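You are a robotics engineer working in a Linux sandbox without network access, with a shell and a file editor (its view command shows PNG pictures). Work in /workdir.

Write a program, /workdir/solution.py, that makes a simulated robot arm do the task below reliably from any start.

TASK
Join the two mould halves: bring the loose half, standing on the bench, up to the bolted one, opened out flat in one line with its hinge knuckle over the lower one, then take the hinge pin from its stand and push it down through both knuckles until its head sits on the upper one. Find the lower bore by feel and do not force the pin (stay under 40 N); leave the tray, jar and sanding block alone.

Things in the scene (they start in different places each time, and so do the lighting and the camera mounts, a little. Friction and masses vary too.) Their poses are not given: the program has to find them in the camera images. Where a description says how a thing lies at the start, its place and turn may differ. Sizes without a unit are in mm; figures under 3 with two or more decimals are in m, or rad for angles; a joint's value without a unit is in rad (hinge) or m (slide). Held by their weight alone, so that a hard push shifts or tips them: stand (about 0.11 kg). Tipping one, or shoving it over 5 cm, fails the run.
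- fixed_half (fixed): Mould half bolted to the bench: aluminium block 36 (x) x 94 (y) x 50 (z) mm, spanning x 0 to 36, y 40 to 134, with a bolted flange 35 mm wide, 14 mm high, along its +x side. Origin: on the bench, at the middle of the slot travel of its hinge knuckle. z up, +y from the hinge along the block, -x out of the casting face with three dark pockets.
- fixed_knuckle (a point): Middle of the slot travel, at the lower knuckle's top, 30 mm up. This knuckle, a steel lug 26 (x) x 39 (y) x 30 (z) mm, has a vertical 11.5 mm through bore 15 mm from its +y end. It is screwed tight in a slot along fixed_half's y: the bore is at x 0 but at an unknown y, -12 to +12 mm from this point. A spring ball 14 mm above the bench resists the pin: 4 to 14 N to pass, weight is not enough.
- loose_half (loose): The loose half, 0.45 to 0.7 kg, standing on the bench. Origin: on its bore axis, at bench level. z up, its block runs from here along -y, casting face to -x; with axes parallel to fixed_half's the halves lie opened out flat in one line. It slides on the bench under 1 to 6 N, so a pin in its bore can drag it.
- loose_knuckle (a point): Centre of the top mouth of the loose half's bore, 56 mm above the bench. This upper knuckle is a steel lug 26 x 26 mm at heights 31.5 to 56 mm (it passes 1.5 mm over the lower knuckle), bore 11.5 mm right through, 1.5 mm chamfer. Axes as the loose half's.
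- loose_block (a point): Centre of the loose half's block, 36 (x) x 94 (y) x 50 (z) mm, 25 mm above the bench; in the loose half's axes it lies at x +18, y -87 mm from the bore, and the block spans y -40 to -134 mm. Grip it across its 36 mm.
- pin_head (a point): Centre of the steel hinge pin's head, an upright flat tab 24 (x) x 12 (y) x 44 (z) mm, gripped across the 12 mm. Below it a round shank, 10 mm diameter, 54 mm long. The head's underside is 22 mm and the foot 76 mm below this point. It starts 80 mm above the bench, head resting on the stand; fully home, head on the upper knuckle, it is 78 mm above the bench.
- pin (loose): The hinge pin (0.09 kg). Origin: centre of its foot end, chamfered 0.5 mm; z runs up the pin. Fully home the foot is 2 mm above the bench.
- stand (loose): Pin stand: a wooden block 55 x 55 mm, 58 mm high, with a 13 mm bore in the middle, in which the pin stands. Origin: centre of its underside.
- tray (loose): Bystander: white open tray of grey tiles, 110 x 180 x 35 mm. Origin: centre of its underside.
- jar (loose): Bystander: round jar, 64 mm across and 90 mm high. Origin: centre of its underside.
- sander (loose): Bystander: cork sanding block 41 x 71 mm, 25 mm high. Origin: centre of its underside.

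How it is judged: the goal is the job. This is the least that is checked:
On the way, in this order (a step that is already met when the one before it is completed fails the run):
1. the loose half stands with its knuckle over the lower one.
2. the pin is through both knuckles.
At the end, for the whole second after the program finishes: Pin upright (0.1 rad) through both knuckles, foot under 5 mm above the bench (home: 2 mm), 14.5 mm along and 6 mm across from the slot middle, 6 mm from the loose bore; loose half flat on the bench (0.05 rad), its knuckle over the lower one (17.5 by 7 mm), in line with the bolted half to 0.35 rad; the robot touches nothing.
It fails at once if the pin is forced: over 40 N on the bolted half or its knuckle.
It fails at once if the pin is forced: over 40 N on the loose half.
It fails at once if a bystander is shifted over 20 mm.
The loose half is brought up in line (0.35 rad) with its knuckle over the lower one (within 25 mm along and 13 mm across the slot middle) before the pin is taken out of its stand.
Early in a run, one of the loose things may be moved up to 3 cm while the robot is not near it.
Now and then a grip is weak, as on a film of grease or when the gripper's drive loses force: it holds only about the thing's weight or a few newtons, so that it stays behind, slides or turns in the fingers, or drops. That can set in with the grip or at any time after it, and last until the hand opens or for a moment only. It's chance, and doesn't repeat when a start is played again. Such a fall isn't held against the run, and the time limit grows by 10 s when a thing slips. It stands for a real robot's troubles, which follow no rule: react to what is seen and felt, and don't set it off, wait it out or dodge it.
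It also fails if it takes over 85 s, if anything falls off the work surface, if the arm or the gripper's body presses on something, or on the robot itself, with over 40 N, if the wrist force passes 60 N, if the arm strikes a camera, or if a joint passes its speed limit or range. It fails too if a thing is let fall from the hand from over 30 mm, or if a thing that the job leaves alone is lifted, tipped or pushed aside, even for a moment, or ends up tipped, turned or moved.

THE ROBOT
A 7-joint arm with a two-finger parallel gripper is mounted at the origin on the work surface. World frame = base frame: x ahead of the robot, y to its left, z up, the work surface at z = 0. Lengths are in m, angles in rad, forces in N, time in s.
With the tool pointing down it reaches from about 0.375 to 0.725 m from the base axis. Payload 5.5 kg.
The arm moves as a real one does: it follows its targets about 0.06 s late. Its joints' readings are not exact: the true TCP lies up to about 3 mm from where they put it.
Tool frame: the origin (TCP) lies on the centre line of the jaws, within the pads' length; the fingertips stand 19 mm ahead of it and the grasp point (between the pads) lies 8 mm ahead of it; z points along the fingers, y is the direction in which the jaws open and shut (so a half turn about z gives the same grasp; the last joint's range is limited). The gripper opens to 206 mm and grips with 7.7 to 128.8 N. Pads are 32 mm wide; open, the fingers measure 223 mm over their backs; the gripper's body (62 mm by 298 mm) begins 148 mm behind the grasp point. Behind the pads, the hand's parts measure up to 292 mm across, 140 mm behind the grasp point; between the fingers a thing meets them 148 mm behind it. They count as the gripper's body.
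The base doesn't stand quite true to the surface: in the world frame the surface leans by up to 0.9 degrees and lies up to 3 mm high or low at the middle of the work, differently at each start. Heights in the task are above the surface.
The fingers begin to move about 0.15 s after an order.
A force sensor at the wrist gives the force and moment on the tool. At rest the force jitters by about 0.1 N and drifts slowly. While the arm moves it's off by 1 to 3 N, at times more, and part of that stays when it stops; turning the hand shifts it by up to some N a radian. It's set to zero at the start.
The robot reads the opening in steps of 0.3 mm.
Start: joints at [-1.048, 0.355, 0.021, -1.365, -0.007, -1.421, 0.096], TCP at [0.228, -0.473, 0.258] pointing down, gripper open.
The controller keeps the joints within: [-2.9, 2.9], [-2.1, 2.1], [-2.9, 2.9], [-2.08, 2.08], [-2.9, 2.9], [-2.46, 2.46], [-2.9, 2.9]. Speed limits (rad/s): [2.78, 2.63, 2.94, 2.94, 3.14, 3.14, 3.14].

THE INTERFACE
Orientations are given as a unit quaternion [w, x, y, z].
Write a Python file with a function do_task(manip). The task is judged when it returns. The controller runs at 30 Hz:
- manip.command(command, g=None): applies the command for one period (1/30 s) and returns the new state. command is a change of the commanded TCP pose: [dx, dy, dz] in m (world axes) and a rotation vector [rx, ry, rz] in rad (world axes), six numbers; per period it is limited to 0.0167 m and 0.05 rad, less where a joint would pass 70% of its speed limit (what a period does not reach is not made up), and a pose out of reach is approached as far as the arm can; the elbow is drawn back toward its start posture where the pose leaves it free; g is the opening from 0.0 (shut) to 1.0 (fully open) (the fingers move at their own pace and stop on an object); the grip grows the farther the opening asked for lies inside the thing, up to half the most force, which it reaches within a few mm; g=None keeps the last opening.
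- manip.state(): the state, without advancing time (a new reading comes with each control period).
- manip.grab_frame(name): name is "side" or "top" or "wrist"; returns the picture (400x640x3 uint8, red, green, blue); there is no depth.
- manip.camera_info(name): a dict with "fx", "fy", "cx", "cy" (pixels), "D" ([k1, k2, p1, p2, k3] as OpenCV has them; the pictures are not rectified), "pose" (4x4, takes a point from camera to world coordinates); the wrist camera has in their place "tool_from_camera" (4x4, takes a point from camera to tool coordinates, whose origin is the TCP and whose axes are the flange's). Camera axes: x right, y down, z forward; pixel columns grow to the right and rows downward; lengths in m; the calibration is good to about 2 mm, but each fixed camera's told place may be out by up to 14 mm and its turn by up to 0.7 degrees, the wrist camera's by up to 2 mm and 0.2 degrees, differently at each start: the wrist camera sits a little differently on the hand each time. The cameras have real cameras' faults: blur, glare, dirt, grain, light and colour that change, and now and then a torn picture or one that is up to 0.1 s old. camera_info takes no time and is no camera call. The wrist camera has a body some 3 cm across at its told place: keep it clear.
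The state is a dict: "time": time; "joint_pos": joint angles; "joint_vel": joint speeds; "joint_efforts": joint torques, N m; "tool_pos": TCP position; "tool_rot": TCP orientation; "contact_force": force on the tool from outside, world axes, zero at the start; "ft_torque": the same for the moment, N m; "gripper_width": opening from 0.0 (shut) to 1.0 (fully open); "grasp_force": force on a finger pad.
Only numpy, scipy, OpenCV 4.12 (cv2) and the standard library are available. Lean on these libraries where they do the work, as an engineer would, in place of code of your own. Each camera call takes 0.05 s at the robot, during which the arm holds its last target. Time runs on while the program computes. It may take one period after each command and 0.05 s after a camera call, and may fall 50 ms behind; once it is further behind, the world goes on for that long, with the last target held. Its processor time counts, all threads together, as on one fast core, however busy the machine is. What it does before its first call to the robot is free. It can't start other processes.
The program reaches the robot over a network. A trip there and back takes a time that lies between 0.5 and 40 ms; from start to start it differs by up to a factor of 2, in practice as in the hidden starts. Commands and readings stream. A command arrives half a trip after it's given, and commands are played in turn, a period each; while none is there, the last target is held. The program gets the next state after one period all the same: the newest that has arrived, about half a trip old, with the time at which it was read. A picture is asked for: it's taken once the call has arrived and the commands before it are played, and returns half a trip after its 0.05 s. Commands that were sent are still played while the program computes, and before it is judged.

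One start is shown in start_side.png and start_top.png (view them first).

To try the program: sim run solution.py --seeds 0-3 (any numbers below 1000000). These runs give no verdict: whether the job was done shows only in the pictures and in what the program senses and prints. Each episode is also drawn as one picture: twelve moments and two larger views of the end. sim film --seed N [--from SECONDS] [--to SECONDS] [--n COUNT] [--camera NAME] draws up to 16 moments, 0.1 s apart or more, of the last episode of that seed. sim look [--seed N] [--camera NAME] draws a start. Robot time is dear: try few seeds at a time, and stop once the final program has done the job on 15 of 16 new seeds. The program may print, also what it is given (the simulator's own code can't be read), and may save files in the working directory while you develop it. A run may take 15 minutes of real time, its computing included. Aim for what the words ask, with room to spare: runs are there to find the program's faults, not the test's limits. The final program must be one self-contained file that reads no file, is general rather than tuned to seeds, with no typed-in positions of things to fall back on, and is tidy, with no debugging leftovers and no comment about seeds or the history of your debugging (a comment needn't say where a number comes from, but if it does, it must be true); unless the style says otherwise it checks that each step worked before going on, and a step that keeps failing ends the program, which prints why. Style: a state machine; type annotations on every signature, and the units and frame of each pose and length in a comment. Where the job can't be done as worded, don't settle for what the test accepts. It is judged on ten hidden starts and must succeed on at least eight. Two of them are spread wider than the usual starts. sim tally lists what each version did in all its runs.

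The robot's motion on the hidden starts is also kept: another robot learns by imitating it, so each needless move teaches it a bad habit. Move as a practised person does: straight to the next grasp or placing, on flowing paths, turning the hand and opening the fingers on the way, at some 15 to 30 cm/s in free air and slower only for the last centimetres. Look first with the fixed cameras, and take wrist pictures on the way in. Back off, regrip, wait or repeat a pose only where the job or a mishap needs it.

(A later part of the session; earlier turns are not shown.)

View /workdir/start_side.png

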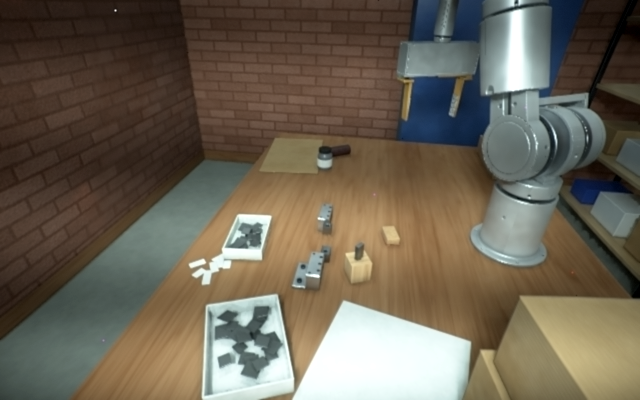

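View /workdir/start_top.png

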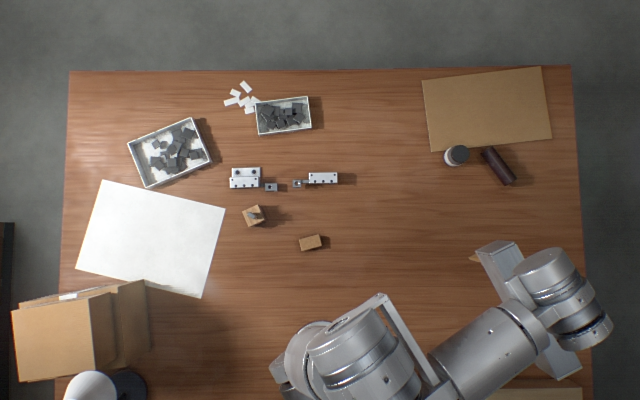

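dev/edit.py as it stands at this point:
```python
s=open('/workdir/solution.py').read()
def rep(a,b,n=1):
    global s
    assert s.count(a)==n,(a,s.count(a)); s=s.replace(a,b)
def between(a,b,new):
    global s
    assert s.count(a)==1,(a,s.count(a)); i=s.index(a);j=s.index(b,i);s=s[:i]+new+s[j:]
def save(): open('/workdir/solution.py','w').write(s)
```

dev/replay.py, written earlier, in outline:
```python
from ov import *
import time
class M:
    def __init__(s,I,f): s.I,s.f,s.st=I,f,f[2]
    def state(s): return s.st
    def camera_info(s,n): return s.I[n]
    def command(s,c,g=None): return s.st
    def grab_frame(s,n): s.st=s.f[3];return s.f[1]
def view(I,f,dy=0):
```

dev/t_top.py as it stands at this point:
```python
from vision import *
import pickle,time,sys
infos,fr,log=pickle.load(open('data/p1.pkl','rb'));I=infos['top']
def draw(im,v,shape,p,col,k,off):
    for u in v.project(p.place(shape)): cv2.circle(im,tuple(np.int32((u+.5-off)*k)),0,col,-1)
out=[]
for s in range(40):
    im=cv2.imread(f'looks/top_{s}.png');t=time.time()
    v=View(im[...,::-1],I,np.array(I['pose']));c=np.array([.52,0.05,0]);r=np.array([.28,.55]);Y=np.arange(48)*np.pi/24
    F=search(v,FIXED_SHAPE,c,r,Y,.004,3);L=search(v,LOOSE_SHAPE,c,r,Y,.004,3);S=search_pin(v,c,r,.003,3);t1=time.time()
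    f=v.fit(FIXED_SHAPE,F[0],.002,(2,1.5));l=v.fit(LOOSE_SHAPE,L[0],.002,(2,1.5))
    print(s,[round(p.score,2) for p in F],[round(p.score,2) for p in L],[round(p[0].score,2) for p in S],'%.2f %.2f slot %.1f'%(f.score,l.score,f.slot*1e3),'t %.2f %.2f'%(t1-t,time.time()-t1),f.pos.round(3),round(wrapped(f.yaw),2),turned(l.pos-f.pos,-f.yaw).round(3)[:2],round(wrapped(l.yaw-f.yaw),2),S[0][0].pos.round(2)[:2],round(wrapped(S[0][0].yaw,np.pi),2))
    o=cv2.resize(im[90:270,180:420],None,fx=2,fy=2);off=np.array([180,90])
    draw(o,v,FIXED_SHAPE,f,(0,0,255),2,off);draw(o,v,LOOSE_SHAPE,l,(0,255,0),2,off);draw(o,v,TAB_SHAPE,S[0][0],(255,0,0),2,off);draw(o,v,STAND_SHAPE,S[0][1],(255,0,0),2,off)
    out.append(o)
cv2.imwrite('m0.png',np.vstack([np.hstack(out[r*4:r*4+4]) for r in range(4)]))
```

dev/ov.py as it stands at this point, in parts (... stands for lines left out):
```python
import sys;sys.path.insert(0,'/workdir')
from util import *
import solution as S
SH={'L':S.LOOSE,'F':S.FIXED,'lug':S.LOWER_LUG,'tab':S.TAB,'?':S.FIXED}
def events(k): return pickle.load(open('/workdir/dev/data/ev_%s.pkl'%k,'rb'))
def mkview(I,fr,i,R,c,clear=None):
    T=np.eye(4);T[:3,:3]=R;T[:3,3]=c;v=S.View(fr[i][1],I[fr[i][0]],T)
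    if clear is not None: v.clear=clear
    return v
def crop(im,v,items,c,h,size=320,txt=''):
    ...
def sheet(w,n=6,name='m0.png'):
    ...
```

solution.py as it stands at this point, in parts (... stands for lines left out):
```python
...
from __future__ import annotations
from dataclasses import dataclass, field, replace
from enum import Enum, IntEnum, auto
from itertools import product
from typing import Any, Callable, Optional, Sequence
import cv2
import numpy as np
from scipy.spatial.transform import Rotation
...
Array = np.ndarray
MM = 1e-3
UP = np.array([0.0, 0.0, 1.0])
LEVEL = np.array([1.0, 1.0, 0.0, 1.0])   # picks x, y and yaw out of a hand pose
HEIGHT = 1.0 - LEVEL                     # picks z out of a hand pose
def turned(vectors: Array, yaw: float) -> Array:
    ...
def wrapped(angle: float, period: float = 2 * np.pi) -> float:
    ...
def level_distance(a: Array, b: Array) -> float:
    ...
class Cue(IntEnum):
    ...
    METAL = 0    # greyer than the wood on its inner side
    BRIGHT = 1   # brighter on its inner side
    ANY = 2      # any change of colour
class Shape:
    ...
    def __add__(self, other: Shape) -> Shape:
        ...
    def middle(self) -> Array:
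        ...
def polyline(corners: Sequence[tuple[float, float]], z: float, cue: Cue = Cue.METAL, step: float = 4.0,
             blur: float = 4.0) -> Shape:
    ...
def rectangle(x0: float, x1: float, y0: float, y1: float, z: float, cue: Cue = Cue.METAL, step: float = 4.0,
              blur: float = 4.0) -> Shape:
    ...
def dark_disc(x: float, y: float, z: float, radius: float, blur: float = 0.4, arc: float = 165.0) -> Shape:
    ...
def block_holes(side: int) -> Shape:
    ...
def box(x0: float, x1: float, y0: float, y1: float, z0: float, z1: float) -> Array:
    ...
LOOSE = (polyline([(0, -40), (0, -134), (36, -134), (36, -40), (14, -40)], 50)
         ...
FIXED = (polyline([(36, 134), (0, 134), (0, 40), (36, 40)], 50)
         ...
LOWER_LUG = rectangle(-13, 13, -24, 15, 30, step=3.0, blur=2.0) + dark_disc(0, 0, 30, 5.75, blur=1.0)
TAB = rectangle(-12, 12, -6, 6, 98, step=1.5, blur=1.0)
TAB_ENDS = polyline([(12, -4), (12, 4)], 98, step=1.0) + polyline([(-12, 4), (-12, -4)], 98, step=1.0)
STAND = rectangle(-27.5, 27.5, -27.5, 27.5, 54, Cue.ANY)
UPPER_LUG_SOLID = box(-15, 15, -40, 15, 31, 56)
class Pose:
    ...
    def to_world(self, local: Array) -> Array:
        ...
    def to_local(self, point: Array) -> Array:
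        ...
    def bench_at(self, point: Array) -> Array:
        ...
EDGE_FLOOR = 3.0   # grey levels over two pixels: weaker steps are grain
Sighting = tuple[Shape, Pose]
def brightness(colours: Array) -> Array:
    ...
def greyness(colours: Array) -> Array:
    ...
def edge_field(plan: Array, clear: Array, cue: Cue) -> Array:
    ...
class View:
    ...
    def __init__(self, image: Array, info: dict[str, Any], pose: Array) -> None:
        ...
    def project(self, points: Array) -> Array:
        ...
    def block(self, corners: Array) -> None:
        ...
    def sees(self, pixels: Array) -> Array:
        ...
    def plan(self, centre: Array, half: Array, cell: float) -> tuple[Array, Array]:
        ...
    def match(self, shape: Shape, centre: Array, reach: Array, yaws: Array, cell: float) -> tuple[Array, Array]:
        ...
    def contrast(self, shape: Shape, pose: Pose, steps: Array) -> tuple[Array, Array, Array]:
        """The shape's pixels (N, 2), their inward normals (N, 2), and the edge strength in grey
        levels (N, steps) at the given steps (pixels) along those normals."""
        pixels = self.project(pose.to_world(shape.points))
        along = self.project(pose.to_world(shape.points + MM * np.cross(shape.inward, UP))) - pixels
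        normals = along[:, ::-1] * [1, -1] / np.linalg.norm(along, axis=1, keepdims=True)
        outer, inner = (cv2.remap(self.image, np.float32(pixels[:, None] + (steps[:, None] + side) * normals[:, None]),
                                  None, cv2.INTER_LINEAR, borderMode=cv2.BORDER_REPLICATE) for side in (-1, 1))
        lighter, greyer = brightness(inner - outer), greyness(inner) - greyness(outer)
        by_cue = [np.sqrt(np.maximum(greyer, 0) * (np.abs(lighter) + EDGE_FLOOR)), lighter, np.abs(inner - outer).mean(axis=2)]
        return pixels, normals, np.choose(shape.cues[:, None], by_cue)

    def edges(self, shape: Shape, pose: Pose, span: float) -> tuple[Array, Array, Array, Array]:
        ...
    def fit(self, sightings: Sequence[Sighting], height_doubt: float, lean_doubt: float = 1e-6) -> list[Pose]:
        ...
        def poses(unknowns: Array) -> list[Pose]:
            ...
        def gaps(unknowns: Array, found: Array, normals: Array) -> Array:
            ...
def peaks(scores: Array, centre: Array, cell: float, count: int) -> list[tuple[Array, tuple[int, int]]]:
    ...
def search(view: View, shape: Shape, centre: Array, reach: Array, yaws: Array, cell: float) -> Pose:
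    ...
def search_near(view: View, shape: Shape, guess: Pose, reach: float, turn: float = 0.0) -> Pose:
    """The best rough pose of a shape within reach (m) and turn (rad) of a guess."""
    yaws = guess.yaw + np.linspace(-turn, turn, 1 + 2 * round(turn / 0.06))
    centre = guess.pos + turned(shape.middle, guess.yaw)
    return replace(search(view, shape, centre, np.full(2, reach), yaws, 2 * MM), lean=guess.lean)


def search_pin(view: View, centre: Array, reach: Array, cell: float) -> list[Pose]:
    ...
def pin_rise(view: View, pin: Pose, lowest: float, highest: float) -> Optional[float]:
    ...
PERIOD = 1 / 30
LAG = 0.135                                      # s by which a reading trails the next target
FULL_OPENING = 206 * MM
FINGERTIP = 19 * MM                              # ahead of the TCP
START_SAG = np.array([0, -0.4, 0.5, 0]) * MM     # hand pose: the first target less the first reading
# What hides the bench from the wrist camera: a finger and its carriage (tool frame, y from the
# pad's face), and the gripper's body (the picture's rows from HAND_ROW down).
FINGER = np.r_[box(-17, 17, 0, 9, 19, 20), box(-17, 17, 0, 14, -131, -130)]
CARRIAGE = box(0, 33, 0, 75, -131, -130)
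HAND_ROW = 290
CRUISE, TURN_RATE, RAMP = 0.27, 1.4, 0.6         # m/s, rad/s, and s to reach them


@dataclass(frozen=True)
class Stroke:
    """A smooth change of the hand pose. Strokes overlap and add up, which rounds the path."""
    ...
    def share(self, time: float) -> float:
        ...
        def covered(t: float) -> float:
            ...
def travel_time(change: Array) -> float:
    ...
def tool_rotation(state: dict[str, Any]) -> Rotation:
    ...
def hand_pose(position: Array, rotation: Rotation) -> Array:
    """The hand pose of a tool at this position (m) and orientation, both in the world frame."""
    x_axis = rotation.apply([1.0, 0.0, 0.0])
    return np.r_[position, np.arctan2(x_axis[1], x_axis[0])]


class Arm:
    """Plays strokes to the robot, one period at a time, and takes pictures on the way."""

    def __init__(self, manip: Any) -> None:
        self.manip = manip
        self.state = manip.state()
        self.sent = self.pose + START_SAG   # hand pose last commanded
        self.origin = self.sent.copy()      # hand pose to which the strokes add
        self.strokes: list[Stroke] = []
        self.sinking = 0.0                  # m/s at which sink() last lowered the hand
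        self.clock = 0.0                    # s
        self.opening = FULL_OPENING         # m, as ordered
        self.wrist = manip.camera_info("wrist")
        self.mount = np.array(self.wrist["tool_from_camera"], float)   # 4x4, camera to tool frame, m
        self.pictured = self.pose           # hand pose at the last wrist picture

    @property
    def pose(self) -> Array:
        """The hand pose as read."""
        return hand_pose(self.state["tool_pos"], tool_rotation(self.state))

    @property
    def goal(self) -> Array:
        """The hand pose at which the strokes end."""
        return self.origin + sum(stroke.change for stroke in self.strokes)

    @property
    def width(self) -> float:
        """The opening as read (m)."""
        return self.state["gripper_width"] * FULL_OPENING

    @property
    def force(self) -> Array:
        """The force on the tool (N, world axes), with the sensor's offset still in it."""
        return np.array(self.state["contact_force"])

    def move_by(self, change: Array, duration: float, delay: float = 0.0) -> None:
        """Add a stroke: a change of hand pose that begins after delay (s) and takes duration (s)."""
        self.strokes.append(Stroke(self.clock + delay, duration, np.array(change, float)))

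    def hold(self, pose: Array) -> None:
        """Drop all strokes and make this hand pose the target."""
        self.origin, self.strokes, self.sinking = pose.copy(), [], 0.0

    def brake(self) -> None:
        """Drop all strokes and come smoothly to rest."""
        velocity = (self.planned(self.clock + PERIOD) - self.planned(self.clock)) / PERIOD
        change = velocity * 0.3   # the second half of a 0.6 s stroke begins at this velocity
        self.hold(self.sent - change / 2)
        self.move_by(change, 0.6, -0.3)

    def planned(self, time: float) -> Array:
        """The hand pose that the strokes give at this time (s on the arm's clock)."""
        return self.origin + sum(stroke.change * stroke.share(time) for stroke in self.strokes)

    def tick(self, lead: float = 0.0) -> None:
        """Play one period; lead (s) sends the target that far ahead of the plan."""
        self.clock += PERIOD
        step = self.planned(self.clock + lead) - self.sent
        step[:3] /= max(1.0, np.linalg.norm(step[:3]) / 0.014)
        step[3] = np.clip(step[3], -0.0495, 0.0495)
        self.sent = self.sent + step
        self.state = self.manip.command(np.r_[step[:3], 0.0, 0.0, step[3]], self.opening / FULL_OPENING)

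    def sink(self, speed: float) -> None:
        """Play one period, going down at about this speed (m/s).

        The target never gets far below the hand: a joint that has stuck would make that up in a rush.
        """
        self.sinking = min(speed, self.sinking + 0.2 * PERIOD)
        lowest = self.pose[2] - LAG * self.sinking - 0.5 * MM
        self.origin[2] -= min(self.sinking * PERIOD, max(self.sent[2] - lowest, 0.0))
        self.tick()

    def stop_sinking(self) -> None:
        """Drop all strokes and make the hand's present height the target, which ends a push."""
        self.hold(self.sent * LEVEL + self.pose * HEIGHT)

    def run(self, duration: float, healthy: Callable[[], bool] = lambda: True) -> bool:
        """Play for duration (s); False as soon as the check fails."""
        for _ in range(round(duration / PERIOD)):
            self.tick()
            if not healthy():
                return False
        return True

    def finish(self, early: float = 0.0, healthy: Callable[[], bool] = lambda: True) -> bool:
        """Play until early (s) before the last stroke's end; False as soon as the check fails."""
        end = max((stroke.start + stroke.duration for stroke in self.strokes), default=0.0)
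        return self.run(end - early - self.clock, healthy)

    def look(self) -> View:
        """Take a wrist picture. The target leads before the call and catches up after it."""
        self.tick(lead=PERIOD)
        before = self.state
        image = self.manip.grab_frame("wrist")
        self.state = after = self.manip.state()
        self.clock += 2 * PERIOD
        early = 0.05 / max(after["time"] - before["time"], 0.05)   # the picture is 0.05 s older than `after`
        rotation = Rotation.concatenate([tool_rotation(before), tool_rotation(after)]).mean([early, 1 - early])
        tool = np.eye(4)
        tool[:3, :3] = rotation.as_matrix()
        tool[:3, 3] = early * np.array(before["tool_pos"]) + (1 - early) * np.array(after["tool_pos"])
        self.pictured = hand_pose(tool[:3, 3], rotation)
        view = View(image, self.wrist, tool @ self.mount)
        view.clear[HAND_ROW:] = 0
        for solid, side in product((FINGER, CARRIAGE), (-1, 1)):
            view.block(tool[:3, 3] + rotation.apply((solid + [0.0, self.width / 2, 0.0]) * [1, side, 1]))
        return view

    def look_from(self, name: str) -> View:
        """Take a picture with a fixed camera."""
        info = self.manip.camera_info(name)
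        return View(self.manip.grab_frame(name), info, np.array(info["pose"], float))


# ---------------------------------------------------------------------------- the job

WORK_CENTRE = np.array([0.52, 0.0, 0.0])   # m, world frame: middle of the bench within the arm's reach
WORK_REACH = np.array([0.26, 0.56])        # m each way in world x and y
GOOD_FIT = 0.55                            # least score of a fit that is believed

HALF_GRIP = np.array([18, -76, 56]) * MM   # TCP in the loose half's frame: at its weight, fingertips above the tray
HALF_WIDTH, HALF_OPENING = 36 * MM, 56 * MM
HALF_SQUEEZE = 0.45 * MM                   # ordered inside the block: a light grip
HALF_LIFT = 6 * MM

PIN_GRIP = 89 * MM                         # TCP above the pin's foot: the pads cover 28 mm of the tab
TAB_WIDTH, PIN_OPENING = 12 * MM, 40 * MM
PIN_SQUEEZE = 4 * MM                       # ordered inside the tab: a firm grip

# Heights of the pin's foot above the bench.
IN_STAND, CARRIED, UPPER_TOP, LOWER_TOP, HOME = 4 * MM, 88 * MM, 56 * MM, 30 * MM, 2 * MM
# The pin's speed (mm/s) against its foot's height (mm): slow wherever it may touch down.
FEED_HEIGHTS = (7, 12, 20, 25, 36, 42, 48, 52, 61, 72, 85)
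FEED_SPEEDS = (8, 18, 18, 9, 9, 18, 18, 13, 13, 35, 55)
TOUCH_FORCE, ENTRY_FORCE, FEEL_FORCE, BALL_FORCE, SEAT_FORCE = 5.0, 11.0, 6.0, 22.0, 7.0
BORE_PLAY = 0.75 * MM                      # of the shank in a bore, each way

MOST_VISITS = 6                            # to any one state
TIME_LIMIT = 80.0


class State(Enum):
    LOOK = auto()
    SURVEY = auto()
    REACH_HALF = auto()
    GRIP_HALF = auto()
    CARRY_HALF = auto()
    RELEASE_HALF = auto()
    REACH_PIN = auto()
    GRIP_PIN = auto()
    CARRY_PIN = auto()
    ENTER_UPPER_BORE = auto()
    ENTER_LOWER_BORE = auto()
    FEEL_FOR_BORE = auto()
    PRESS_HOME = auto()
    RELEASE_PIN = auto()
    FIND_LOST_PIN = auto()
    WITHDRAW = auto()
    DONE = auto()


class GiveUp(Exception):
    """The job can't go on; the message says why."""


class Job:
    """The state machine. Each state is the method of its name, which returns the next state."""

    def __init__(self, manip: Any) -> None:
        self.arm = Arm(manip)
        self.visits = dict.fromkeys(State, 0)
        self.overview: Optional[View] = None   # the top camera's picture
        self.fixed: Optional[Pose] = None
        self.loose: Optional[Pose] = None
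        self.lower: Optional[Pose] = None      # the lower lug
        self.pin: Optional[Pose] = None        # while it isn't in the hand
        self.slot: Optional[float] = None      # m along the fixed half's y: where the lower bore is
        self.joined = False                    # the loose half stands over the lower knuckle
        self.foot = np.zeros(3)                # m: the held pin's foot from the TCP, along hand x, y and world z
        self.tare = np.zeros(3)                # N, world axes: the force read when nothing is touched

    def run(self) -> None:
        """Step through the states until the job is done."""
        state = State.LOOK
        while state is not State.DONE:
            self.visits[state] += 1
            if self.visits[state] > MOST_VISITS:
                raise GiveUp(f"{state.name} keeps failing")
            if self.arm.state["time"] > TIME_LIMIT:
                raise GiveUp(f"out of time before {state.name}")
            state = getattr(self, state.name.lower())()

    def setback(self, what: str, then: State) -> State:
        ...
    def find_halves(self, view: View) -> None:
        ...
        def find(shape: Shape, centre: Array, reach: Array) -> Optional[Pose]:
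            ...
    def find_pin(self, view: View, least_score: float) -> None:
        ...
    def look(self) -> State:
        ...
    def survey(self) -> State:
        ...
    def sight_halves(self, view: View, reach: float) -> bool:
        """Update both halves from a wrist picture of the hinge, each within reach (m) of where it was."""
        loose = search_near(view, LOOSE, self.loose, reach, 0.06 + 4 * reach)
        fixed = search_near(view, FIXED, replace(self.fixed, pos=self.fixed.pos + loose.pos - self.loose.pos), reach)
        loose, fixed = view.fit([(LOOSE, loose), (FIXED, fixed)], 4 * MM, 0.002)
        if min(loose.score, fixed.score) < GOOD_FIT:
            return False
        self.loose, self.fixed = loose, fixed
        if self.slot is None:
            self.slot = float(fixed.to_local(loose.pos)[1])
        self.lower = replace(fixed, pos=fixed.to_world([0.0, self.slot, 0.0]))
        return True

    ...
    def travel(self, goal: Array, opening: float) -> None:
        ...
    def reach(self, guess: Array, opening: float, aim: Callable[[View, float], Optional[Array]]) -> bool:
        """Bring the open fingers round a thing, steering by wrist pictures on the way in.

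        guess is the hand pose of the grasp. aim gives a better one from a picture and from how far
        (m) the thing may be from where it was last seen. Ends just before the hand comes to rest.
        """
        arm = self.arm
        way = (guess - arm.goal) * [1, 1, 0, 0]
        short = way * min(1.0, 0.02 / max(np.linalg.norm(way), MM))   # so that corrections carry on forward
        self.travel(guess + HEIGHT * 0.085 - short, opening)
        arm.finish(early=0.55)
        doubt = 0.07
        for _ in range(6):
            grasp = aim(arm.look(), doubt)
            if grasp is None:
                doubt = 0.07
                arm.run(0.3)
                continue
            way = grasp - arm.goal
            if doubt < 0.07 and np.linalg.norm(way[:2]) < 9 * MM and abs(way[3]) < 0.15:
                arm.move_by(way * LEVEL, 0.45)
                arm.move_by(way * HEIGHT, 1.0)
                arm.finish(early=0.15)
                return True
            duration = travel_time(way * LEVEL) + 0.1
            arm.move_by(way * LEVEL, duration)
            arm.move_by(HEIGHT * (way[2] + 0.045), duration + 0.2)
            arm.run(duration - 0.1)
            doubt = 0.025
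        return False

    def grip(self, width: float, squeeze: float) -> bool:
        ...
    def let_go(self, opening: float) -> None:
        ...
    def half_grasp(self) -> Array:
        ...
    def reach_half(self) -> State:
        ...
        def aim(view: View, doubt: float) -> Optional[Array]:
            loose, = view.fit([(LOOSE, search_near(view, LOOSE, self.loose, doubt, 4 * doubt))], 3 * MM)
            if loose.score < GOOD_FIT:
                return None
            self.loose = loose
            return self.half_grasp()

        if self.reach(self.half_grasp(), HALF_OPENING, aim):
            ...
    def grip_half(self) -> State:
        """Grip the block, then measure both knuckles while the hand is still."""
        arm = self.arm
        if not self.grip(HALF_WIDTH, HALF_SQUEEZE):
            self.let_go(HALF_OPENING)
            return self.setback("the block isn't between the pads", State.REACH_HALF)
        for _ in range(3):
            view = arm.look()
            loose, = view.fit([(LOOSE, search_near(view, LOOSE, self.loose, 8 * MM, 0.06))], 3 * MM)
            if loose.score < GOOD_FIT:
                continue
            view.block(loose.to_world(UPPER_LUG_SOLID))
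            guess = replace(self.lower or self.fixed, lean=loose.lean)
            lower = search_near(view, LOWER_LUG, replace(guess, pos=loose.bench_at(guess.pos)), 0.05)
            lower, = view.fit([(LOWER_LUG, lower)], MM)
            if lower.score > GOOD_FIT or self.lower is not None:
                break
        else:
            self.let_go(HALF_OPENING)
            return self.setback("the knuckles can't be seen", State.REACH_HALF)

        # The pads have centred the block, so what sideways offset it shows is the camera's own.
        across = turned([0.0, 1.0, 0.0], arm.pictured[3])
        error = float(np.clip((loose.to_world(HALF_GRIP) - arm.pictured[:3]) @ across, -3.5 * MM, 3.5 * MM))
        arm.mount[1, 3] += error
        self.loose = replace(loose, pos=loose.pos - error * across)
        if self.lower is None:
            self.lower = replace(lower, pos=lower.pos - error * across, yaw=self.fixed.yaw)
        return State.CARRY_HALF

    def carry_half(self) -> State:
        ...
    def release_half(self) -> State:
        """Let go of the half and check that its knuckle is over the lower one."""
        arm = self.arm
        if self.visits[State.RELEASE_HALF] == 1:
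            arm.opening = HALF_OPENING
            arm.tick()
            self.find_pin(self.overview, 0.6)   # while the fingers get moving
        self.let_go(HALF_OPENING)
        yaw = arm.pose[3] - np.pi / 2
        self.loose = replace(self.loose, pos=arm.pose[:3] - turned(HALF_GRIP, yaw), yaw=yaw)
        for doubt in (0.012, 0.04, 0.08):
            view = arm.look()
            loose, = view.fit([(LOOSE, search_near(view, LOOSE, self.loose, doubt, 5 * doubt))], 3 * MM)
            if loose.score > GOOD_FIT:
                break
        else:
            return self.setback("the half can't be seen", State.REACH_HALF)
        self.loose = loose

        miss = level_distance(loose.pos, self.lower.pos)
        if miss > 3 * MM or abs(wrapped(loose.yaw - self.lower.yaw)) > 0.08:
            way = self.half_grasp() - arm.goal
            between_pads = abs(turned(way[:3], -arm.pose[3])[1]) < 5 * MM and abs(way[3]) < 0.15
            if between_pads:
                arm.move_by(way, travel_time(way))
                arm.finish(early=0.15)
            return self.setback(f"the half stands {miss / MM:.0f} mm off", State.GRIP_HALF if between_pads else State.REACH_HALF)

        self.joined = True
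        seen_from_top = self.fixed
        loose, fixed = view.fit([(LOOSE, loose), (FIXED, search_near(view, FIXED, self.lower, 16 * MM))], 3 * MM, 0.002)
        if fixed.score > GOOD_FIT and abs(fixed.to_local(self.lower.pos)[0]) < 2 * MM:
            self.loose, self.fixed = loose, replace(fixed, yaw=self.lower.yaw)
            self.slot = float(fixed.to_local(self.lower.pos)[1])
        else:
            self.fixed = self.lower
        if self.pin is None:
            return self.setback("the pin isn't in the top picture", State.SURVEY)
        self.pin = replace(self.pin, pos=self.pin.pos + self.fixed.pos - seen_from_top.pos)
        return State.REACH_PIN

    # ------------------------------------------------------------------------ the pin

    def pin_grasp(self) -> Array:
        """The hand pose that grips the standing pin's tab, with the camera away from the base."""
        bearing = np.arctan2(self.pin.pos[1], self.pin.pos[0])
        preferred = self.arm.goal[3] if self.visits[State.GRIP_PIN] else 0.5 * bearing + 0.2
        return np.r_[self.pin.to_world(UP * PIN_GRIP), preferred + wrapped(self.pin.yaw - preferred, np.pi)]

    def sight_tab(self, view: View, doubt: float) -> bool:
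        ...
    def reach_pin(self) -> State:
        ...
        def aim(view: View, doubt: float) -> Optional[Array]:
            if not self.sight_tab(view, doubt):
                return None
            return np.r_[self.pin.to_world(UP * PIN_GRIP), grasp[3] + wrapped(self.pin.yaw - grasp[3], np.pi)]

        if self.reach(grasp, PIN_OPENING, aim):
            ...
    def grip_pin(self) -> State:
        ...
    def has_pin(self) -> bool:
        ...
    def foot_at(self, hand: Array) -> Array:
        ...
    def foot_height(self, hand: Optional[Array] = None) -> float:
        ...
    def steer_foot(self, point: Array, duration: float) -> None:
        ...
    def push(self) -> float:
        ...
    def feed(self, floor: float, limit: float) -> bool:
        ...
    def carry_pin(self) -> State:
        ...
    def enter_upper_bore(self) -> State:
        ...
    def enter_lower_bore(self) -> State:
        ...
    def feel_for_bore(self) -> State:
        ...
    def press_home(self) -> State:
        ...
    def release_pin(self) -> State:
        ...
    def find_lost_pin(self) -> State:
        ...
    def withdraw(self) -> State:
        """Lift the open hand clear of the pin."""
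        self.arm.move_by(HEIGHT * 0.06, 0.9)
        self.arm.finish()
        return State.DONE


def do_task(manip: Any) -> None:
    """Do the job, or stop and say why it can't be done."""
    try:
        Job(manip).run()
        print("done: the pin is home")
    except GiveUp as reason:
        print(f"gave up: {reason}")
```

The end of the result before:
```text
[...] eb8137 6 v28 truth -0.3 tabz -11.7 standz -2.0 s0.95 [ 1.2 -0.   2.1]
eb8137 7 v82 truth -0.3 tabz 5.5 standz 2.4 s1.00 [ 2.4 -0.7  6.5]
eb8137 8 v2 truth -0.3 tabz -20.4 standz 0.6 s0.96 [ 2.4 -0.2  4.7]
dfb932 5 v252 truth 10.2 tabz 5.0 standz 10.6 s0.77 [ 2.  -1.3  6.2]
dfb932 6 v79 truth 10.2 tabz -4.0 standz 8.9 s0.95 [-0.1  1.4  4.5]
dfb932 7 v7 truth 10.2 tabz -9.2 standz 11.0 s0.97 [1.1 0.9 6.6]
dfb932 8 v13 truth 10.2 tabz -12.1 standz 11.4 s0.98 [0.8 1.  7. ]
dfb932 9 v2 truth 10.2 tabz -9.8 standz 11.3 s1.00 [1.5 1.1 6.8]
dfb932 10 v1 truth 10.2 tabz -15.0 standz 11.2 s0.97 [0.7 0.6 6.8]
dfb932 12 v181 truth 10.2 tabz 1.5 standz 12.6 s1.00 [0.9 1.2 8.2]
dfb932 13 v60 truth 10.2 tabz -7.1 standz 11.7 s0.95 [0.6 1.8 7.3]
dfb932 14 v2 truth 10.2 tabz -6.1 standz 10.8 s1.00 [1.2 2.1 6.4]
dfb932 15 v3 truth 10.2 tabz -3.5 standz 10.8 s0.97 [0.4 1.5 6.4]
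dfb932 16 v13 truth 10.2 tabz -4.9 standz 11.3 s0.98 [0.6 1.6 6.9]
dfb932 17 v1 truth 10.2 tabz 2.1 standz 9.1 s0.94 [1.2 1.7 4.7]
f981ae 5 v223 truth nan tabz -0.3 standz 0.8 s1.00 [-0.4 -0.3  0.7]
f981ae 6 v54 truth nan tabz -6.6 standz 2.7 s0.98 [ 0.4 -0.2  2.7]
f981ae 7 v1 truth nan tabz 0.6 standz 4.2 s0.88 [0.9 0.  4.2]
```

```bash
cd /workdir/dev; python3 - <<'E'
from edit import *
between("    def pin_grasp(self)","def do_task(",'''    def sight_pin(self, view: View, doubt: float) -> bool:
        """Update the pin in its stand from a wrist picture; it is within doubt (m) of where it was."""
        rough = search_pin(view, self.pin.pos, np.full(2, doubt), max(MM, doubt / 30))[0]
        pin, = view.fit([(TAB, rough)], 0.1 * MM)
        if rough.score < 0.3 or pin.score < GOOD_FIT:
            return False
        # The stand's apparent size gives its height, and that tells some more of the bench's lean.
        stand, = view.fit([(STAND, search(view, STAND, pin.pos, np.full(2, 4 * MM), np.arange(18) * np.pi / 36, MM))], 0.02)
        expected = self.loose.bench_at(pin.pos)[2] + IN_STAND
        if stand.score > 0.75 and abs(stand.pos[2] - expected) < 12 * MM:
            self.stand_heights.append(float(stand.pos[2]))
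        surprise = np.median([expected, *self.stand_heights]) - expected
        gain = (pin.pos - self.loose.pos)[:2] * LEAN_DOUBT ** 2
        lean = self.loose.lean + surprise * gain / (gain @ (pin.pos - self.loose.pos)[:2] + (1.5 * MM) ** 2)
        ray = pin.pos + UP * TAB_TOP - view.centre
        top = view.centre + ray * (expected + surprise + TAB_TOP - view.centre[2]) / ray[2]
        self.pin = Pose(top - TAB_TOP * np.r_[-lean, 1.0], pin.yaw, lean)
        return True

    def reach_pin(self) -> State:
        """Go to the pin in its stand, with the camera away from the base."""
        self.pin = replace(self.pin, pos=self.loose.bench_at(self.pin.pos) + UP * IN_STAND)
        yaw = self.arm.goal[3] if self.visits[State.GRIP_PIN] else 0.2 + 0.5 * np.arctan2(self.pin.pos[1], self.pin.pos[0])
        yaw += wrapped(self.pin.yaw - yaw, np.pi)

        def grasp() -> Array:
            return np.r_[self.pin.to_world(UP * PIN_GRIP), yaw + wrapped(self.pin.yaw - yaw, np.pi)]

        if self.reach(grasp(), PIN_OPENING, lambda view, doubt: grasp() if self.sight_pin(view, doubt) else None):
            return State.GRIP_PIN
        self.pin = None
        return self.setback("the pin isn't under the hand", State.SURVEY)

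    def grip_pin(self) -> State:
        """Note where the tab is between the open fingers, and grip it."""
        arm = self.arm
        arm.finish()
        arm.opening = TAB_WIDTH - PIN_SQUEEZE
        self.sight_pin(arm.look(), 6 * MM)
        if not self.grip(TAB_WIDTH, PIN_SQUEEZE):
            self.let_go(PIN_OPENING)
            return self.setback("the tab isn't between the pads", State.REACH_PIN)
        self.foot = turned(self.pin.pos - arm.pose[:3], -arm.pose[3]) * [1, 0, 1]
        self.tab_ahead = float(turned(self.pin.to_world(UP * TAB_TOP) - self.pin.pos, -arm.pose[3])[0]) + self.foot[0]
        self.tab_height = self.foot[2] + TAB_TOP
        self.probing = None
        return State.CARRY_PIN

    def has_pin(self) -> bool:
        """Whether the tab is still between the pads."""
        return self.arm.width > TAB_WIDTH - 2 * MM

    def foot_at(self, hand: Array) -> Array:
        """Where the held pin's foot is (m, world frame) with the hand at this pose."""
        return hand[:3] + turned(self.foot, hand[3])

    def foot_height(self, hand: Optional[Array] = None) -> float:
        """The foot's height (m) above the bench at the hinge, at this hand pose or else as read."""
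        return float(self.foot_at(self.arm.pose if hand is None else hand)[2] - self.lower.pos[2])

    def check_slip(self, view: View, down: float, up: float) -> bool:
        """Follow the pin if a picture shows that it has slid in the pads, up to so far (m) down or up."""
        hand = self.arm.pictured
        held = Pose(hand[:3] + turned([self.tab_ahead, 0.0, self.tab_height - TAB_TOP], hand[3]), hand[3])
        slip = pin_rise(view, held, -down, up)
        if slip is None or abs(slip) < 4 * MM:
            return False
        self.foot[2] += slip
        self.tab_height += slip
        return True

    def steer_foot(self, point: Array) -> None:
        """Start the foot sideways to above a point (m, world frame); wait for it if that is far."""
        way = np.r_[point - self.foot_at(self.arm.goal), 0.0] * LEVEL
        length = float(np.linalg.norm(way))
        self.arm.move_by(way, 0.4 + 3 * np.sqrt(length))
        if length > 0.25 * self.foot_height() - 8 * MM:
            self.arm.finish(early=0.25)

    def push(self) -> float:
        """The force (N) with which the hand presses down."""
        return float((self.arm.force - self.tare)[2])

    def feed(self, floor: float, limit: float) -> bool:
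        """Lower the pin until its foot is floor (m) above the bench; False if limit (N) stops it first."""
        arm = self.arm
        lowest_hand = self.lower.pos[2] + UPPER_TOP + FINGERTIP + 4 * MM
        while self.foot_height() > floor and arm.pose[2] > lowest_hand and self.has_pin():
            if self.push() > limit or arm.state["time"] > TIME_LIMIT:
                arm.stop_sinking()
                return False
            heights = np.array([self.foot_height(), self.foot_height(arm.sent)]) / MM
            arm.sink(np.interp(heights, FEED_HEIGHTS, FEED_SPEEDS).min() * MM)
        return True

    def back_off(self, bore: Array, top: float, play: float) -> None:
        """After touching a knuckle's top (m above the bench) beside its bore (m, world frame), lift
        the foot just clear and change the guess of where it is. play (m) is the miss the bore forgives."""
        arm = self.arm
        if self.probing is None:
            rise = top - self.foot_height()
            if top > LOWER_TOP and abs(rise) < 8 * MM:   # the tab was that much nearer on the camera's line of sight
                self.foot[0] += rise * (arm.mount[0, 3] - self.tab_ahead) / (-arm.mount[2, 3] - self.tab_height)
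            self.foot[2] += rise
            self.probing = Probing(self.foot[:2].copy(), play)
        self.foot[:2] = self.probing.after_miss(turned(bore - arm.pose[:3], -arm.pose[3])[:2])
        clear = arm.pose[2] + (4 * MM if top > LOWER_TOP else MM)
        arm.move_by(HEIGHT * (clear + 1.5 * MM - arm.goal[2]), 0.3)
        arm.run(1.2, lambda: arm.pose[2] < clear)

    def carry_pin(self) -> State:
        """Draw the pin from its stand and bring it over the hinge, turning to see both halves."""
        arm = self.arm
        turn = wrapped(self.lower.yaw - arm.goal[3])
        turn -= np.clip(turn, -0.4, 0.4)
        way = np.r_[self.loose.pos + UP * CARRIED - self.foot_at(arm.goal + [0, 0, 0, turn]), turn]
        arm.move_by(way * HEIGHT, 1.1)
        arm.move_by(way * LEVEL, travel_time(way * LEVEL), 0.8)
        if not arm.finish(0.25, self.has_pin):
            return self.setback("the pin slipped from the pads", State.FIND_LOST_PIN)
        return State.AIM_PIN

    def aim_pin(self) -> State:
        """Check how the pin hangs in the hand, and start it down towards the upper bore."""
        arm = self.arm
        view = arm.look()
        if self.check_slip(view, 30 * MM, 5 * MM):
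            print("the pin has slid in the pads")
        if not self.sight_halves(view, 0.02 if self.visits[State.AIM_PIN] == 1 else 0.045):
            arm.run(0.3)
            return self.setback("the hinge can't be seen", State.AIM_PIN)
        self.steer_foot(self.loose.to_world(UP * UPPER_TOP))
        self.tare = arm.force
        self.feed(UPPER_TOP + 14 * MM, ENTRY_FORCE)
        return State.ENTER_UPPER_BORE

    def enter_upper_bore(self) -> State:
        """Take a last look, and lower the pin into the upper bore."""
        arm = self.arm
        view = arm.look()
        self.check_slip(view, 15 * MM, 15 * MM)
        self.sight_halves(view, 0.012)
        bore = self.loose.to_world(UP * UPPER_TOP)
        self.steer_foot(bore)
        if self.probing is not None:
            arm.finish()
        self.tare = arm.force
        entered = self.feed(UPPER_TOP - 9 * MM, ENTRY_FORCE)
        if not self.has_pin():
            return self.setback("the pin slipped from the pads", State.FIND_LOST_PIN)
        if entered:
            self.probing = None
            return State.ENTER_LOWER_BORE
        self.back_off(bore, UPPER_TOP - 1.5 * MM, 1.8 * MM)   # the touch tips the knuckle onto the lower one
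        return self.setback("the pin met the upper knuckle", State.ENTER_UPPER_BORE)

    def enter_lower_bore(self) -> State:
        """See where the shank has put the loose half, which shows where the foot is."""
        arm = self.arm
        before = self.fixed.to_local(self.loose.pos)
        view = arm.look()
        if self.check_slip(view, 20 * MM, 25 * MM) and self.foot_height() > UPPER_TOP - 4 * MM:
            return self.setback("the pin slid up in the pads short of the bore", State.ENTER_UPPER_BORE)
        if self.sight_halves(view, 0.008):
            pushed = turned(self.fixed.to_local(self.loose.pos) - before, self.fixed.yaw) * [1, 1, 0]
            against_wall = pushed * min(1.0, BORE_PLAY / max(np.linalg.norm(pushed), 1e-6))
            shank = self.loose.to_world(UP * 44 * MM) + against_wall
            self.foot[:2] = turned(shank - arm.pictured[:3], -arm.pictured[3])[:2]
        return State.FEEL_FOR_BORE

    def feel_for_bore(self) -> State:
        """Draw the half by the pin to the likeliest place of the lower bore, and feel whether it is there."""
        bore = self.lower.to_world(UP * LOWER_TOP)
        self.steer_foot(bore)
        if self.feed(LOWER_TOP - 7 * MM, TOUCH_FORCE):
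            return State.PRESS_HOME
        if self.foot_height() > LOWER_TOP + 12 * MM:
            return self.setback("the pin is stuck in the upper bore", State.REGRIP_PIN)
        self.back_off(bore, LOWER_TOP, 1.1 * MM)
        return self.setback("the pin met the lower knuckle", State.FEEL_FOR_BORE)

    def press_home(self) -> State:
        """Push the pin past the spring ball until its head sits on the upper knuckle."""
        arm = self.arm
        self.probing = None
        stopped = not (self.feed(HOME + 5 * MM, BALL_FORCE)
                       and self.feed(HOME - 20 * MM, max(self.push(), 0.0) + SEAT_FORCE))
        arm.stop_sinking()
        held = self.has_pin()
        if held:
            arm.opening = PIN_OPENING   # the picture is taken before the fingers begin to move
            self.check_slip(arm.look(), 15 * MM, 42 * MM)
        if held and stopped and self.foot_height() < HOME + 6 * MM:
            return State.WITHDRAW
        return self.setback("the head isn't seated", State.REGRIP_PIN)

    def regrip_pin(self) -> State:
        """Let go of the pin where it stands in the hinge, and grip it afresh."""
        arm = self.arm
        self.let_go(PIN_OPENING)
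        # The hand goes to where it can grip a pin at any height from home to on the lower knuckle.
        self.foot[2], self.tab_height = -PIN_GRIP, TAB_TOP - PIN_GRIP
        way = np.r_[self.loose.to_world(UP * 18 * MM) - self.foot_at(arm.goal), 0.0]
        arm.move_by(way, travel_time(way))
        arm.finish(early=0.15)
        if not self.grip(TAB_WIDTH, PIN_SQUEEZE):
            return self.setback("the pin isn't in the hinge", State.FIND_LOST_PIN)
        self.check_slip(arm.look(), 20 * MM, 20 * MM)
        self.tare, self.probing = arm.force, None
        return State.FEEL_FOR_BORE if self.foot_height() > LOWER_TOP - 7 * MM else State.PRESS_HOME

    def find_lost_pin(self) -> State:
        """Stop, and go back for the pin."""
        self.arm.brake()
        self.let_go(PIN_OPENING)
        self.arm.finish()
        return State.REACH_PIN

    def withdraw(self) -> State:
        """Let go, and lift the hand clear of the pin."""
        self.let_go(PIN_OPENING)
        self.arm.move_by(HEIGHT * 0.06, 0.9)
        self.arm.finish()
        return State.DONE


''')
rep("    ENTER_UPPER_BORE = auto()","    AIM_PIN = auto()\n    ENTER_UPPER_BORE = auto()")
rep("    RELEASE_PIN = auto()","    REGRIP_PIN = auto()")
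rep('''        self.tare = np.zeros(3) ''','''        self.tab_ahead = 0.0                   # m: the middle of its top from the TCP, along hand x ...
        self.tab_height = 0.0                  # ... and world z, as the wrist camera saw it
        self.stand_heights: list[float] = []   # m, world z: the standing pin's foot, by each picture
        self.probing: Optional[Probing] = None
        self.tare = np.zeros(3) ''')
rep('''class GiveUp(''','''class Probing:
    """What the touches beside a bore say about where the foot is (m from the TCP, along hand x and y)."""

    CELL = 0.25 * MM

    def __init__(self, expected: Array, play: float) -> None:
        """play (m) is how far off the foot may be and still go in."""
        steps = np.arange(-32, 33) * self.CELL
        errors = np.dstack(np.meshgrid(steps, steps))
        self.places, self.play = expected + errors, play
        self.belief = (1 + np.sum((errors / [1.4 * play, play]) ** 2, axis=2)) ** -2.5

    def after_miss(self, bore: Array) -> Array:
        """Rule out that the foot is at the bore's place, and return its likeliest place now."""
        self.belief[np.linalg.norm(self.places - bore, axis=2) < self.play] *= 0.1
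        chances = cv2.GaussianBlur(self.belief, (0, 0), 0.5 * self.play / self.CELL)
        return self.places[np.unravel_index(np.argmax(chances), chances.shape)]


class GiveUp(''')
rep("TOUCH_FORCE, ENTRY_FORCE, FEEL_FORCE, BALL_FORCE, SEAT_FORCE = 5.0, 11.0, 6.0, 22.0, 7.0","TOUCH_FORCE, ENTRY_FORCE, BALL_FORCE, SEAT_FORCE = 5.0, 9.0, 18.0, 6.0")
rep("PIN_GRIP = 89 * MM ","TAB_TOP = 98 * MM                          # above the pin's foot\nPIN_GRIP = 89 * MM ")
rep("GOOD_FIT = 0.55 ","LEAN_DOUBT = 0.009                         # rad: how far the bench is likely to lean\nGOOD_FIT = 0.55 ")
rep("MOST_VISITS = 6                            # to any one state","MOST_VISITS, MOST_PROBES = 6, 25           # to any one state, and to one that feels for a bore")
rep("            if self.visits[state] > MOST_VISITS:","            probes = state in (State.ENTER_UPPER_BORE, State.FEEL_FOR_BORE)\n            if self.visits[state] > (MOST_PROBES if probes else MOST_VISITS):")
rep("loose, fixed = view.fit([(LOOSE, loose), (FIXED, fixed)], 4 * MM, 0.002)","loose, fixed = view.fit([(LOOSE, loose), (FIXED, fixed)], 4 * MM, LEAN_DOUBT)")
rep("3 * MM, 0.002)","3 * MM, LEAN_DOUBT)")
rep('''    return replace(search(view, shape, centre, np.full(2, reach), yaws, 2 * MM), lean=guess.lean)''','''    return search(view, shape, centre, np.full(2, reach), yaws, 2 * MM)''')
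rep("            guess = replace(self.lower or self.fixed, lean=loose.lean)\n","            guess = self.lower or self.fixed\n")
rep('''                return None
            self.loose = loose
''','''                return None
            if doubt < WIDE_DOUBT:   # a stale picture from a sinking hand makes things look too low
                loose = replace(loose, pos=np.r_[loose.pos[:2], max(loose.pos[2], self.loose.pos[2] - 2 * MM)])
            self.loose = loose
''')
rep("doubt = 0.07\n","doubt = WIDE_DOUBT\n",2);rep("doubt < 0.07 and","doubt < WIDE_DOUBT and")
rep("LEAN_DOUBT = 0.009","WIDE_DOUBT = 0.07                          # m: how far a thing may be from where the top camera saw it\nLEAN_DOUBT = 0.009")
rep("HAND_ROW = 290","HAND_ROW = 294")
save()
E
sed -i "s/'enter_upper_bore','enter_lower_bore'/'aim_pin','regrip_pin','enter_upper_bore','enter_lower_bore'/; s/id(TAB):'tab'/id(TAB):'tab',id(STAND):'stand'/" rec.txt; sed -i "s/'tab':S.TAB,/'tab':S.TAB,'stand':S.STAND,/" ov.py
cat > t_top.py <<'E'
from replay import *
import glob
I=pickle.load(open('data/p1.pkl','rb'))[0]['top']
for f in sorted(glob.glob('looks/top_*.png'),key=lambda f:int(f[10:-4])):
    im=cv2.imread(f)[...,::-1];v=S.View(im,I,np.array(I['pose']));j=S.Job.__new__(S.Job);j.fixed=j.loose=j.pin=None
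    t=time.time();j.find_halves(v);t1=time.time()
    if j.loose is None: print(f,'MISSING',j.fixed);continue
    j.find_pin(v,.6);t2=time.time()
    print(f[10:-4],'%.2f %.2f'%(j.fixed.score,j.loose.score),j.fixed.to_local(j.loose.pos)[:2]*1e3,j.pin and (j.pin.pos[:2]*1e3).round(),[round(p.score,2) for p in S.search_pin(v,S.WORK_CENTRE,S.WORK_REACH,.0035)],'%.2f %.2f'%(t1-t,t2-t1))
E
python3 t_top.py; python3 - <<'E'
from replay import *
for k in ['dfb932','93cdb3','eb8137','f981ae','7b5a88']:
    I,fr,log=load(k);ev=events(k);i=[e for e in ev if e[0]=='fit' and e[2][0][0]=='tab'][-1]
    v,a=view(I,fr[i[1]]);t,=v.fit([(S.TAB,S.search_pin(v,i[2][0][2]['pos'],np.full(2,.006),.001)[0])],.0001)
    foot=S.turned(t.pos-a.pictured[:3],-a.pictured[3]);o=[]
    for f in fr[i[1]+1:]:
        v,a=view(I,f);h=a.pictured
        if a.width<.013: o.append(S.pin_rise(v,S.Pose(h[:3]+S.turned(foot,h[3]),h[3]),-.03,.04))
    print(k,foot*1e3,[x and round(x*1e3,1) for x in o])
E
```

```text
0 0.86 0.99 [ 17.3 -71. ] [548. 336.] [0.81, 0.54, 0.52, 0.51] 0.41 0.16
1 0.88 0.96 [ -3.6 -62.7] [440. 186.] [0.89, 0.57, 0.57, 0.56] 0.34 0.11
2 0.97 0.99 [  8.3 -94.7] [454. 210.] [0.77, 0.6, 0.44, 0.43] 0.35 0.16
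3 0.88 0.99 [ -4.9 -75.3] [422. 192.] [0.87, 0.63, 0.54, 0.52] 0.39 0.15
4 0.96 1.00 [ -3.8 -58.9] [408. 175.] [0.85, 0.53, 0.53, 0.52] 0.28 0.12
5 0.85 0.99 [ -4.2 -78.2] [415. 140.] [0.9, 0.57, 0.57, 0.5] 0.37 0.16
6 0.89 0.98 [  6.7 -70.6] [359. 273.] [0.72, 0.5, 0.48, 0.44] 0.39 0.14
7 0.90 1.00 [  14.9 -101.8] [384. 266.] [0.88, 0.54, 0.54, 0.51] 0.40 0.16
8 0.83 1.00 [ -2.8 -77.9] [338. 287.] [0.84, 0.55, 0.54, 0.5] 0.39 0.16
9 0.92 0.99 [ 17.1 -58.1] [338. 308.] [0.6, 0.48, 0.46, 0.45] 0.38 0.16
10 0.98 0.99 [-14.4 -65.7] [380. 175.] [0.81, 0.56, 0.56, 0.56] 0.39 0.15
11 0.87 1.00 [ 15.7 -95.1] None [0.51, 0.49, 0.49, 0.48] 0.38 0.15
12 0.95 1.00 [-11. -69.] [345. 259.] [0.82, 0.56, 0.54, 0.51] 0.43 0.18
13 0.88 0.97 [ 17.9 -69.5] [499. 161.] [0.78, 0.52, 0.47, 0.43] 0.41 0.16
14 0.94 0.97 [  2.5 -64.5] [342. 287.] [0.77, 0.51, 0.49, 0.48] 0.41 0.17
15 0.96 0.99 [-14.3 -64.3] [376. 150.] [0.86, 0.53, 0.52, 0.52] 0.41 0.17
16 1.00 1.00 [-18.9 -59.9] [352. 217.] [0.75, 0.5, 0.49, 0.46] 0.41 0.15
17 0.89 0.99 [ -4.8 -78.4] [429. 130.] [0.86, 0.59, 0.56, 0.54] 0.33 0.15
18 0.87 1.00 [  1.1 -68.7] [517.  98.] [0.8, 0.53, 0.48, 0.46] 0.34 0.13
19 0.92 1.00 [  8.5 -61.1] [426. 332.] [0.76, 0.54, 0.52, 0.5] 0.42 0.18
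20 0.99 0.99 [-17.4 -93.2] [496. 140.] [0.8, 0.61, 0.56, 0.52] 0.40 0.15
21 0.95 1.00 [ 17.5 -78.6] [513. 207.] [0.83, 0.54, 0.53, 0.51] 0.43 0.16
22 0.99 0.99 [ 19.7 -59.4] [492.  94.] [0.88, 0.62, 0.52, 0.52] 0.43 0.18
23 0.97 1.00 [ 15.9 -93. ] [489. 164.] [0.86, 0.55, 0.54, 0.53] 0.41 0.17
24 0.99 1.00 [  2.2 -56.3] [401. 130.] [0.84, 0.55, 0.53, 0.52] 0.37 0.11
25 0.86 0.99 [-10.9 -48.8] [376. 228.] [0.84, 0.47, 0.45, 0.44] 0.28 0.14
26 0.90 0.99 [  3.1 -68.8] [352. 217.] [0.87, 0.52, 0.52, 0.51] 0.40 0.16
27 0.87 1.00 [ 12.3 -98.9] [384. 210.] [0.82, 0.56, 0.52, 0.52] 0.42 0.17
28 0.85 1.00 [ -6.6 -55.1] [541. 192.] [0.87, 0.58, 0.52, 0.51] 0.41 0.18
29 0.85 1.00 [-18.4 -84.5] [390. 108.] [0.85, 0.53, 0.52, 0.51] 0.40 0.16
30 0.93 0.99 [ 16.2 -87.3] [359. 276.] [0.8, 0.56, 0.52, 0.5] 0.41 0.16
31 0.96 0.97 [ -18.1 -100.8] [460. 234.] [0.8, 0.47, 0.45, 0.45] 0.38 0.15
32 0.97 0.99 [ 19.7 -54.6] [418. 116.] [0.71, 0.56, 0.55, 0.55] 0.42 0.16
33 0.98 0.99 [ -5.2 -66.2] [538. 234.] [0.82, 0.56, 0.52, 0.52] 0.40 0.18
34 1.00 0.99 [ 12.7 -54.2] [349. 210.] [0.81, 0.57, 0.52, 0.51] 0.43 0.17
35 0.85 1.00 [-20.  -81.3] [376. 304.] [0.72, 0.54, 0.54, 0.52] 0.43 0.17
36 0.96 0.99 [  0.6 -76.6] [359. 266.] [0.82, 0.55, 0.53, 0.48] 0.45 0.12
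37 0.89 0.99 [ -2.2 -54. ] [478. 252.] [0.72, 0.54, 0.5, 0.45] 0.43 0.17
38 0.87 1.00 [-19.  -57.4] [363. 238.] [0.87, 0.55, 0.5, 0.49] 0.41 0.17
39 0.99 0.99 [ 12.6 -96.2] [426. 287.] [0.78, 0.52, 0.51, 0.49] 0.42 0.17
dfb932 [ -1.2   0.5 -88.7] [1.0, -4.0, -4.5, -4.0, -5.0]
93cdb3 [ -0.4  -0.1 -88.6] [-2.0, -2.5, -2.5]
eb8137 [  0.   -2.4 -88.6] [0.0, 0.0, 0.0, 0.0, 0.0, 0.0, 0.0, 0.0, 0.0, 0.0, 0.0, 0.0]
f981ae [ -2.    0.4 -88.6] [-1.5, -1.5, -1.5]
7b5a88 [ -1.    1.1 -88. ] [-1.5, -1.5, -1.5]
```

```bash
cd /workdir/dev; python3 - <<'E'
from edit import *
between("        outer, inner = (cv2.remap","        by_cue =",'''        far_out, outer, inner, far_in = (
            cv2.remap(self.image, np.float32(pixels[:, None] + (steps[:, None] + side) * normals[:, None]),
                      None, cv2.INTER_LINEAR, borderMode=cv2.BORDER_REPLICATE) for side in (-3, -1, 1, 3))
        lighter, greyer = brightness(inner - outer), greyness(far_in) - greyness(far_out)
''')
rep("np.sqrt(np.maximum(greyer, 0) * (np.abs(lighter) + EDGE_FLOOR))","np.tanh(np.maximum(greyer, 0) / 12) * (np.abs(lighter) + 0.15 * np.abs(greyer))")
save()
E
cat > inhand.py <<'E'
from replay import *
for k in sys.argv[1:]:
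    I,fr,log=load(k);ev=events(k);i=[e for e in ev if e[0]=='fit' and e[2][0][0]=='tab'][-1]
    v,a=view(I,fr[i[1]]);t,=v.fit([(S.TAB,S.search_pin(v,i[2][0][2]['pos'],np.full(2,.006),.001)[0])],.0001)
    foot=S.turned(t.pos-a.pictured[:3],-a.pictured[3]);o=[]
    for f in fr[i[1]+1:]:
        v,a=view(I,f);h=a.pictured
        if a.width<.013: o.append(S.pin_rise(v,S.Pose(h[:3]+S.turned(foot,h[3]),h[3]),-.03,.04))
    print(k,foot*1e3,[x and round(x*1e3,1) for x in o])
E
K="dfb932 93cdb3 eb8137 f981ae 7b5a88"; python3 inhand.py $K; python3 replay.py $K | grep -E 'tab|lug|^[0-9a-f]'; python3 t_top.py | awk '{print $2,$3}' | sort | head -3
```

```text
dfb932 [ -1.3   0.6 -88.7] [-2.0, -2.5, -3.0, -3.0, -3.0]
93cdb3 [ -0.3  -0.2 -88.6] [-0.5, -0.5, -0.5]
eb8137 [  0.5  -1.7 -88.6] [1.0, 0.5, 1.0, 1.0, 1.0, -0.5, 1.0, -0.5, 0.5, 1.0, 1.0, 1.0]
f981ae [ -1.9   0.4 -88.6] [0.5, 0.5, 0.5]
7b5a88 [ -0.4   0.7 -88. ] [1.0, 1.0, 1.0]
dfb932
  3 lug r0.86 [567.7   0.3   2.2] -0.250 s0.73  12ms
  5 tab r0.69 [538.7 337.3   4.4] 0.650 s0.50  44ms
  6 tab r0.57 [540.1 333.6   4.4] 0.676 s0.85  42ms
  7 tab r0.58 [539.4 334.    4.4] 0.690 s0.79  40ms
  8 tab r0.53 [539.5 333.6   4.4] 0.679 s0.88  42ms
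  9 tab r0.51 [539.2 333.9   4.4] 0.691 s0.92  40ms
  10 tab r0.52 [539.4 334.1   4.4] 0.678 s0.83  44ms
  12 tab r0.66 [539.6 333.4   4.4] 0.615 s0.56  42ms
  13 tab r0.55 [539.8 333.    4.4] 0.696 s0.88  42ms
  14 tab r0.53 [539.9 333.    4.4] 0.675 s0.81  41ms
  15 tab r0.54 [539.8 333.5   4.4] 0.727 s0.81  36ms
  16 tab r0.54 [539.5 333.4   4.4] 0.682 s0.88  36ms
  17 tab r0.57 [539.4 333.1   4.4] 0.695 s0.81  39ms
93cdb3
  3 lug r0.72 [625.5  79.   -2.8] -0.189 s0.60  11ms
  4 lug r0.72 [625.5  79.1  -2.7] -0.261 s0.64  13ms
  5 lug r0.72 [625.5  78.9  -2.5] -0.266 s0.62  14ms
  7 tab r0.75 [441.8 229.9   1.3] 0.859 s0.73  38ms
  8 tab r0.72 [442.9 228.4   1.3] 0.823 s0.60  39ms
  9 tab r0.65 [442.2 229.    1.3] 0.808 s0.88  35ms
  10 tab r0.51 [442.2 228.3   1.3] 0.799 s0.88  38ms
eb8137
  3 lug r0.92 [461.3  59.8  -3.5] -0.046 s0.71  12ms
  5 tab r0.25 [396.9 196.5  -4.1] 1.273 s0.47  35ms
  6 tab r0.67 [394.1 187.9  -4.1] 2.628 s0.79  41ms
  7 tab r0.75 [392.4 189.4  -4.1] 2.614 s0.69  39ms
  8 tab r0.57 [394.8 188.7  -4.1] 2.556 s0.79  42ms
f981ae
  3 lug r0.90 [679.1  60.9   0.5] -0.208 s0.73  14ms
  5 tab r0.61 [428.8 172.6   0.1] 0.561 s0.85  41ms
  6 tab r0.74 [429.5 171.9   0. ] 0.525 s0.94  41ms
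  7 tab r0.59 [429.3 171.7   0.1] 0.530 s0.75  40ms
7b5a88
  3 lug r0.85 [620.7 116.6  -1.8] 0.133 s0.86  14ms
  5 tab r0.48 [439.7 171.7  -1.5] 2.715 s0.92  41ms
  6 tab r0.74 [443.1 171.7  -1.4] 2.710 s0.94  39ms
  7 tab r0.54 [441.9 171.1  -1.4] 2.728 s0.71  40ms
0.82 0.97
0.83 0.95
0.83 0.99
```

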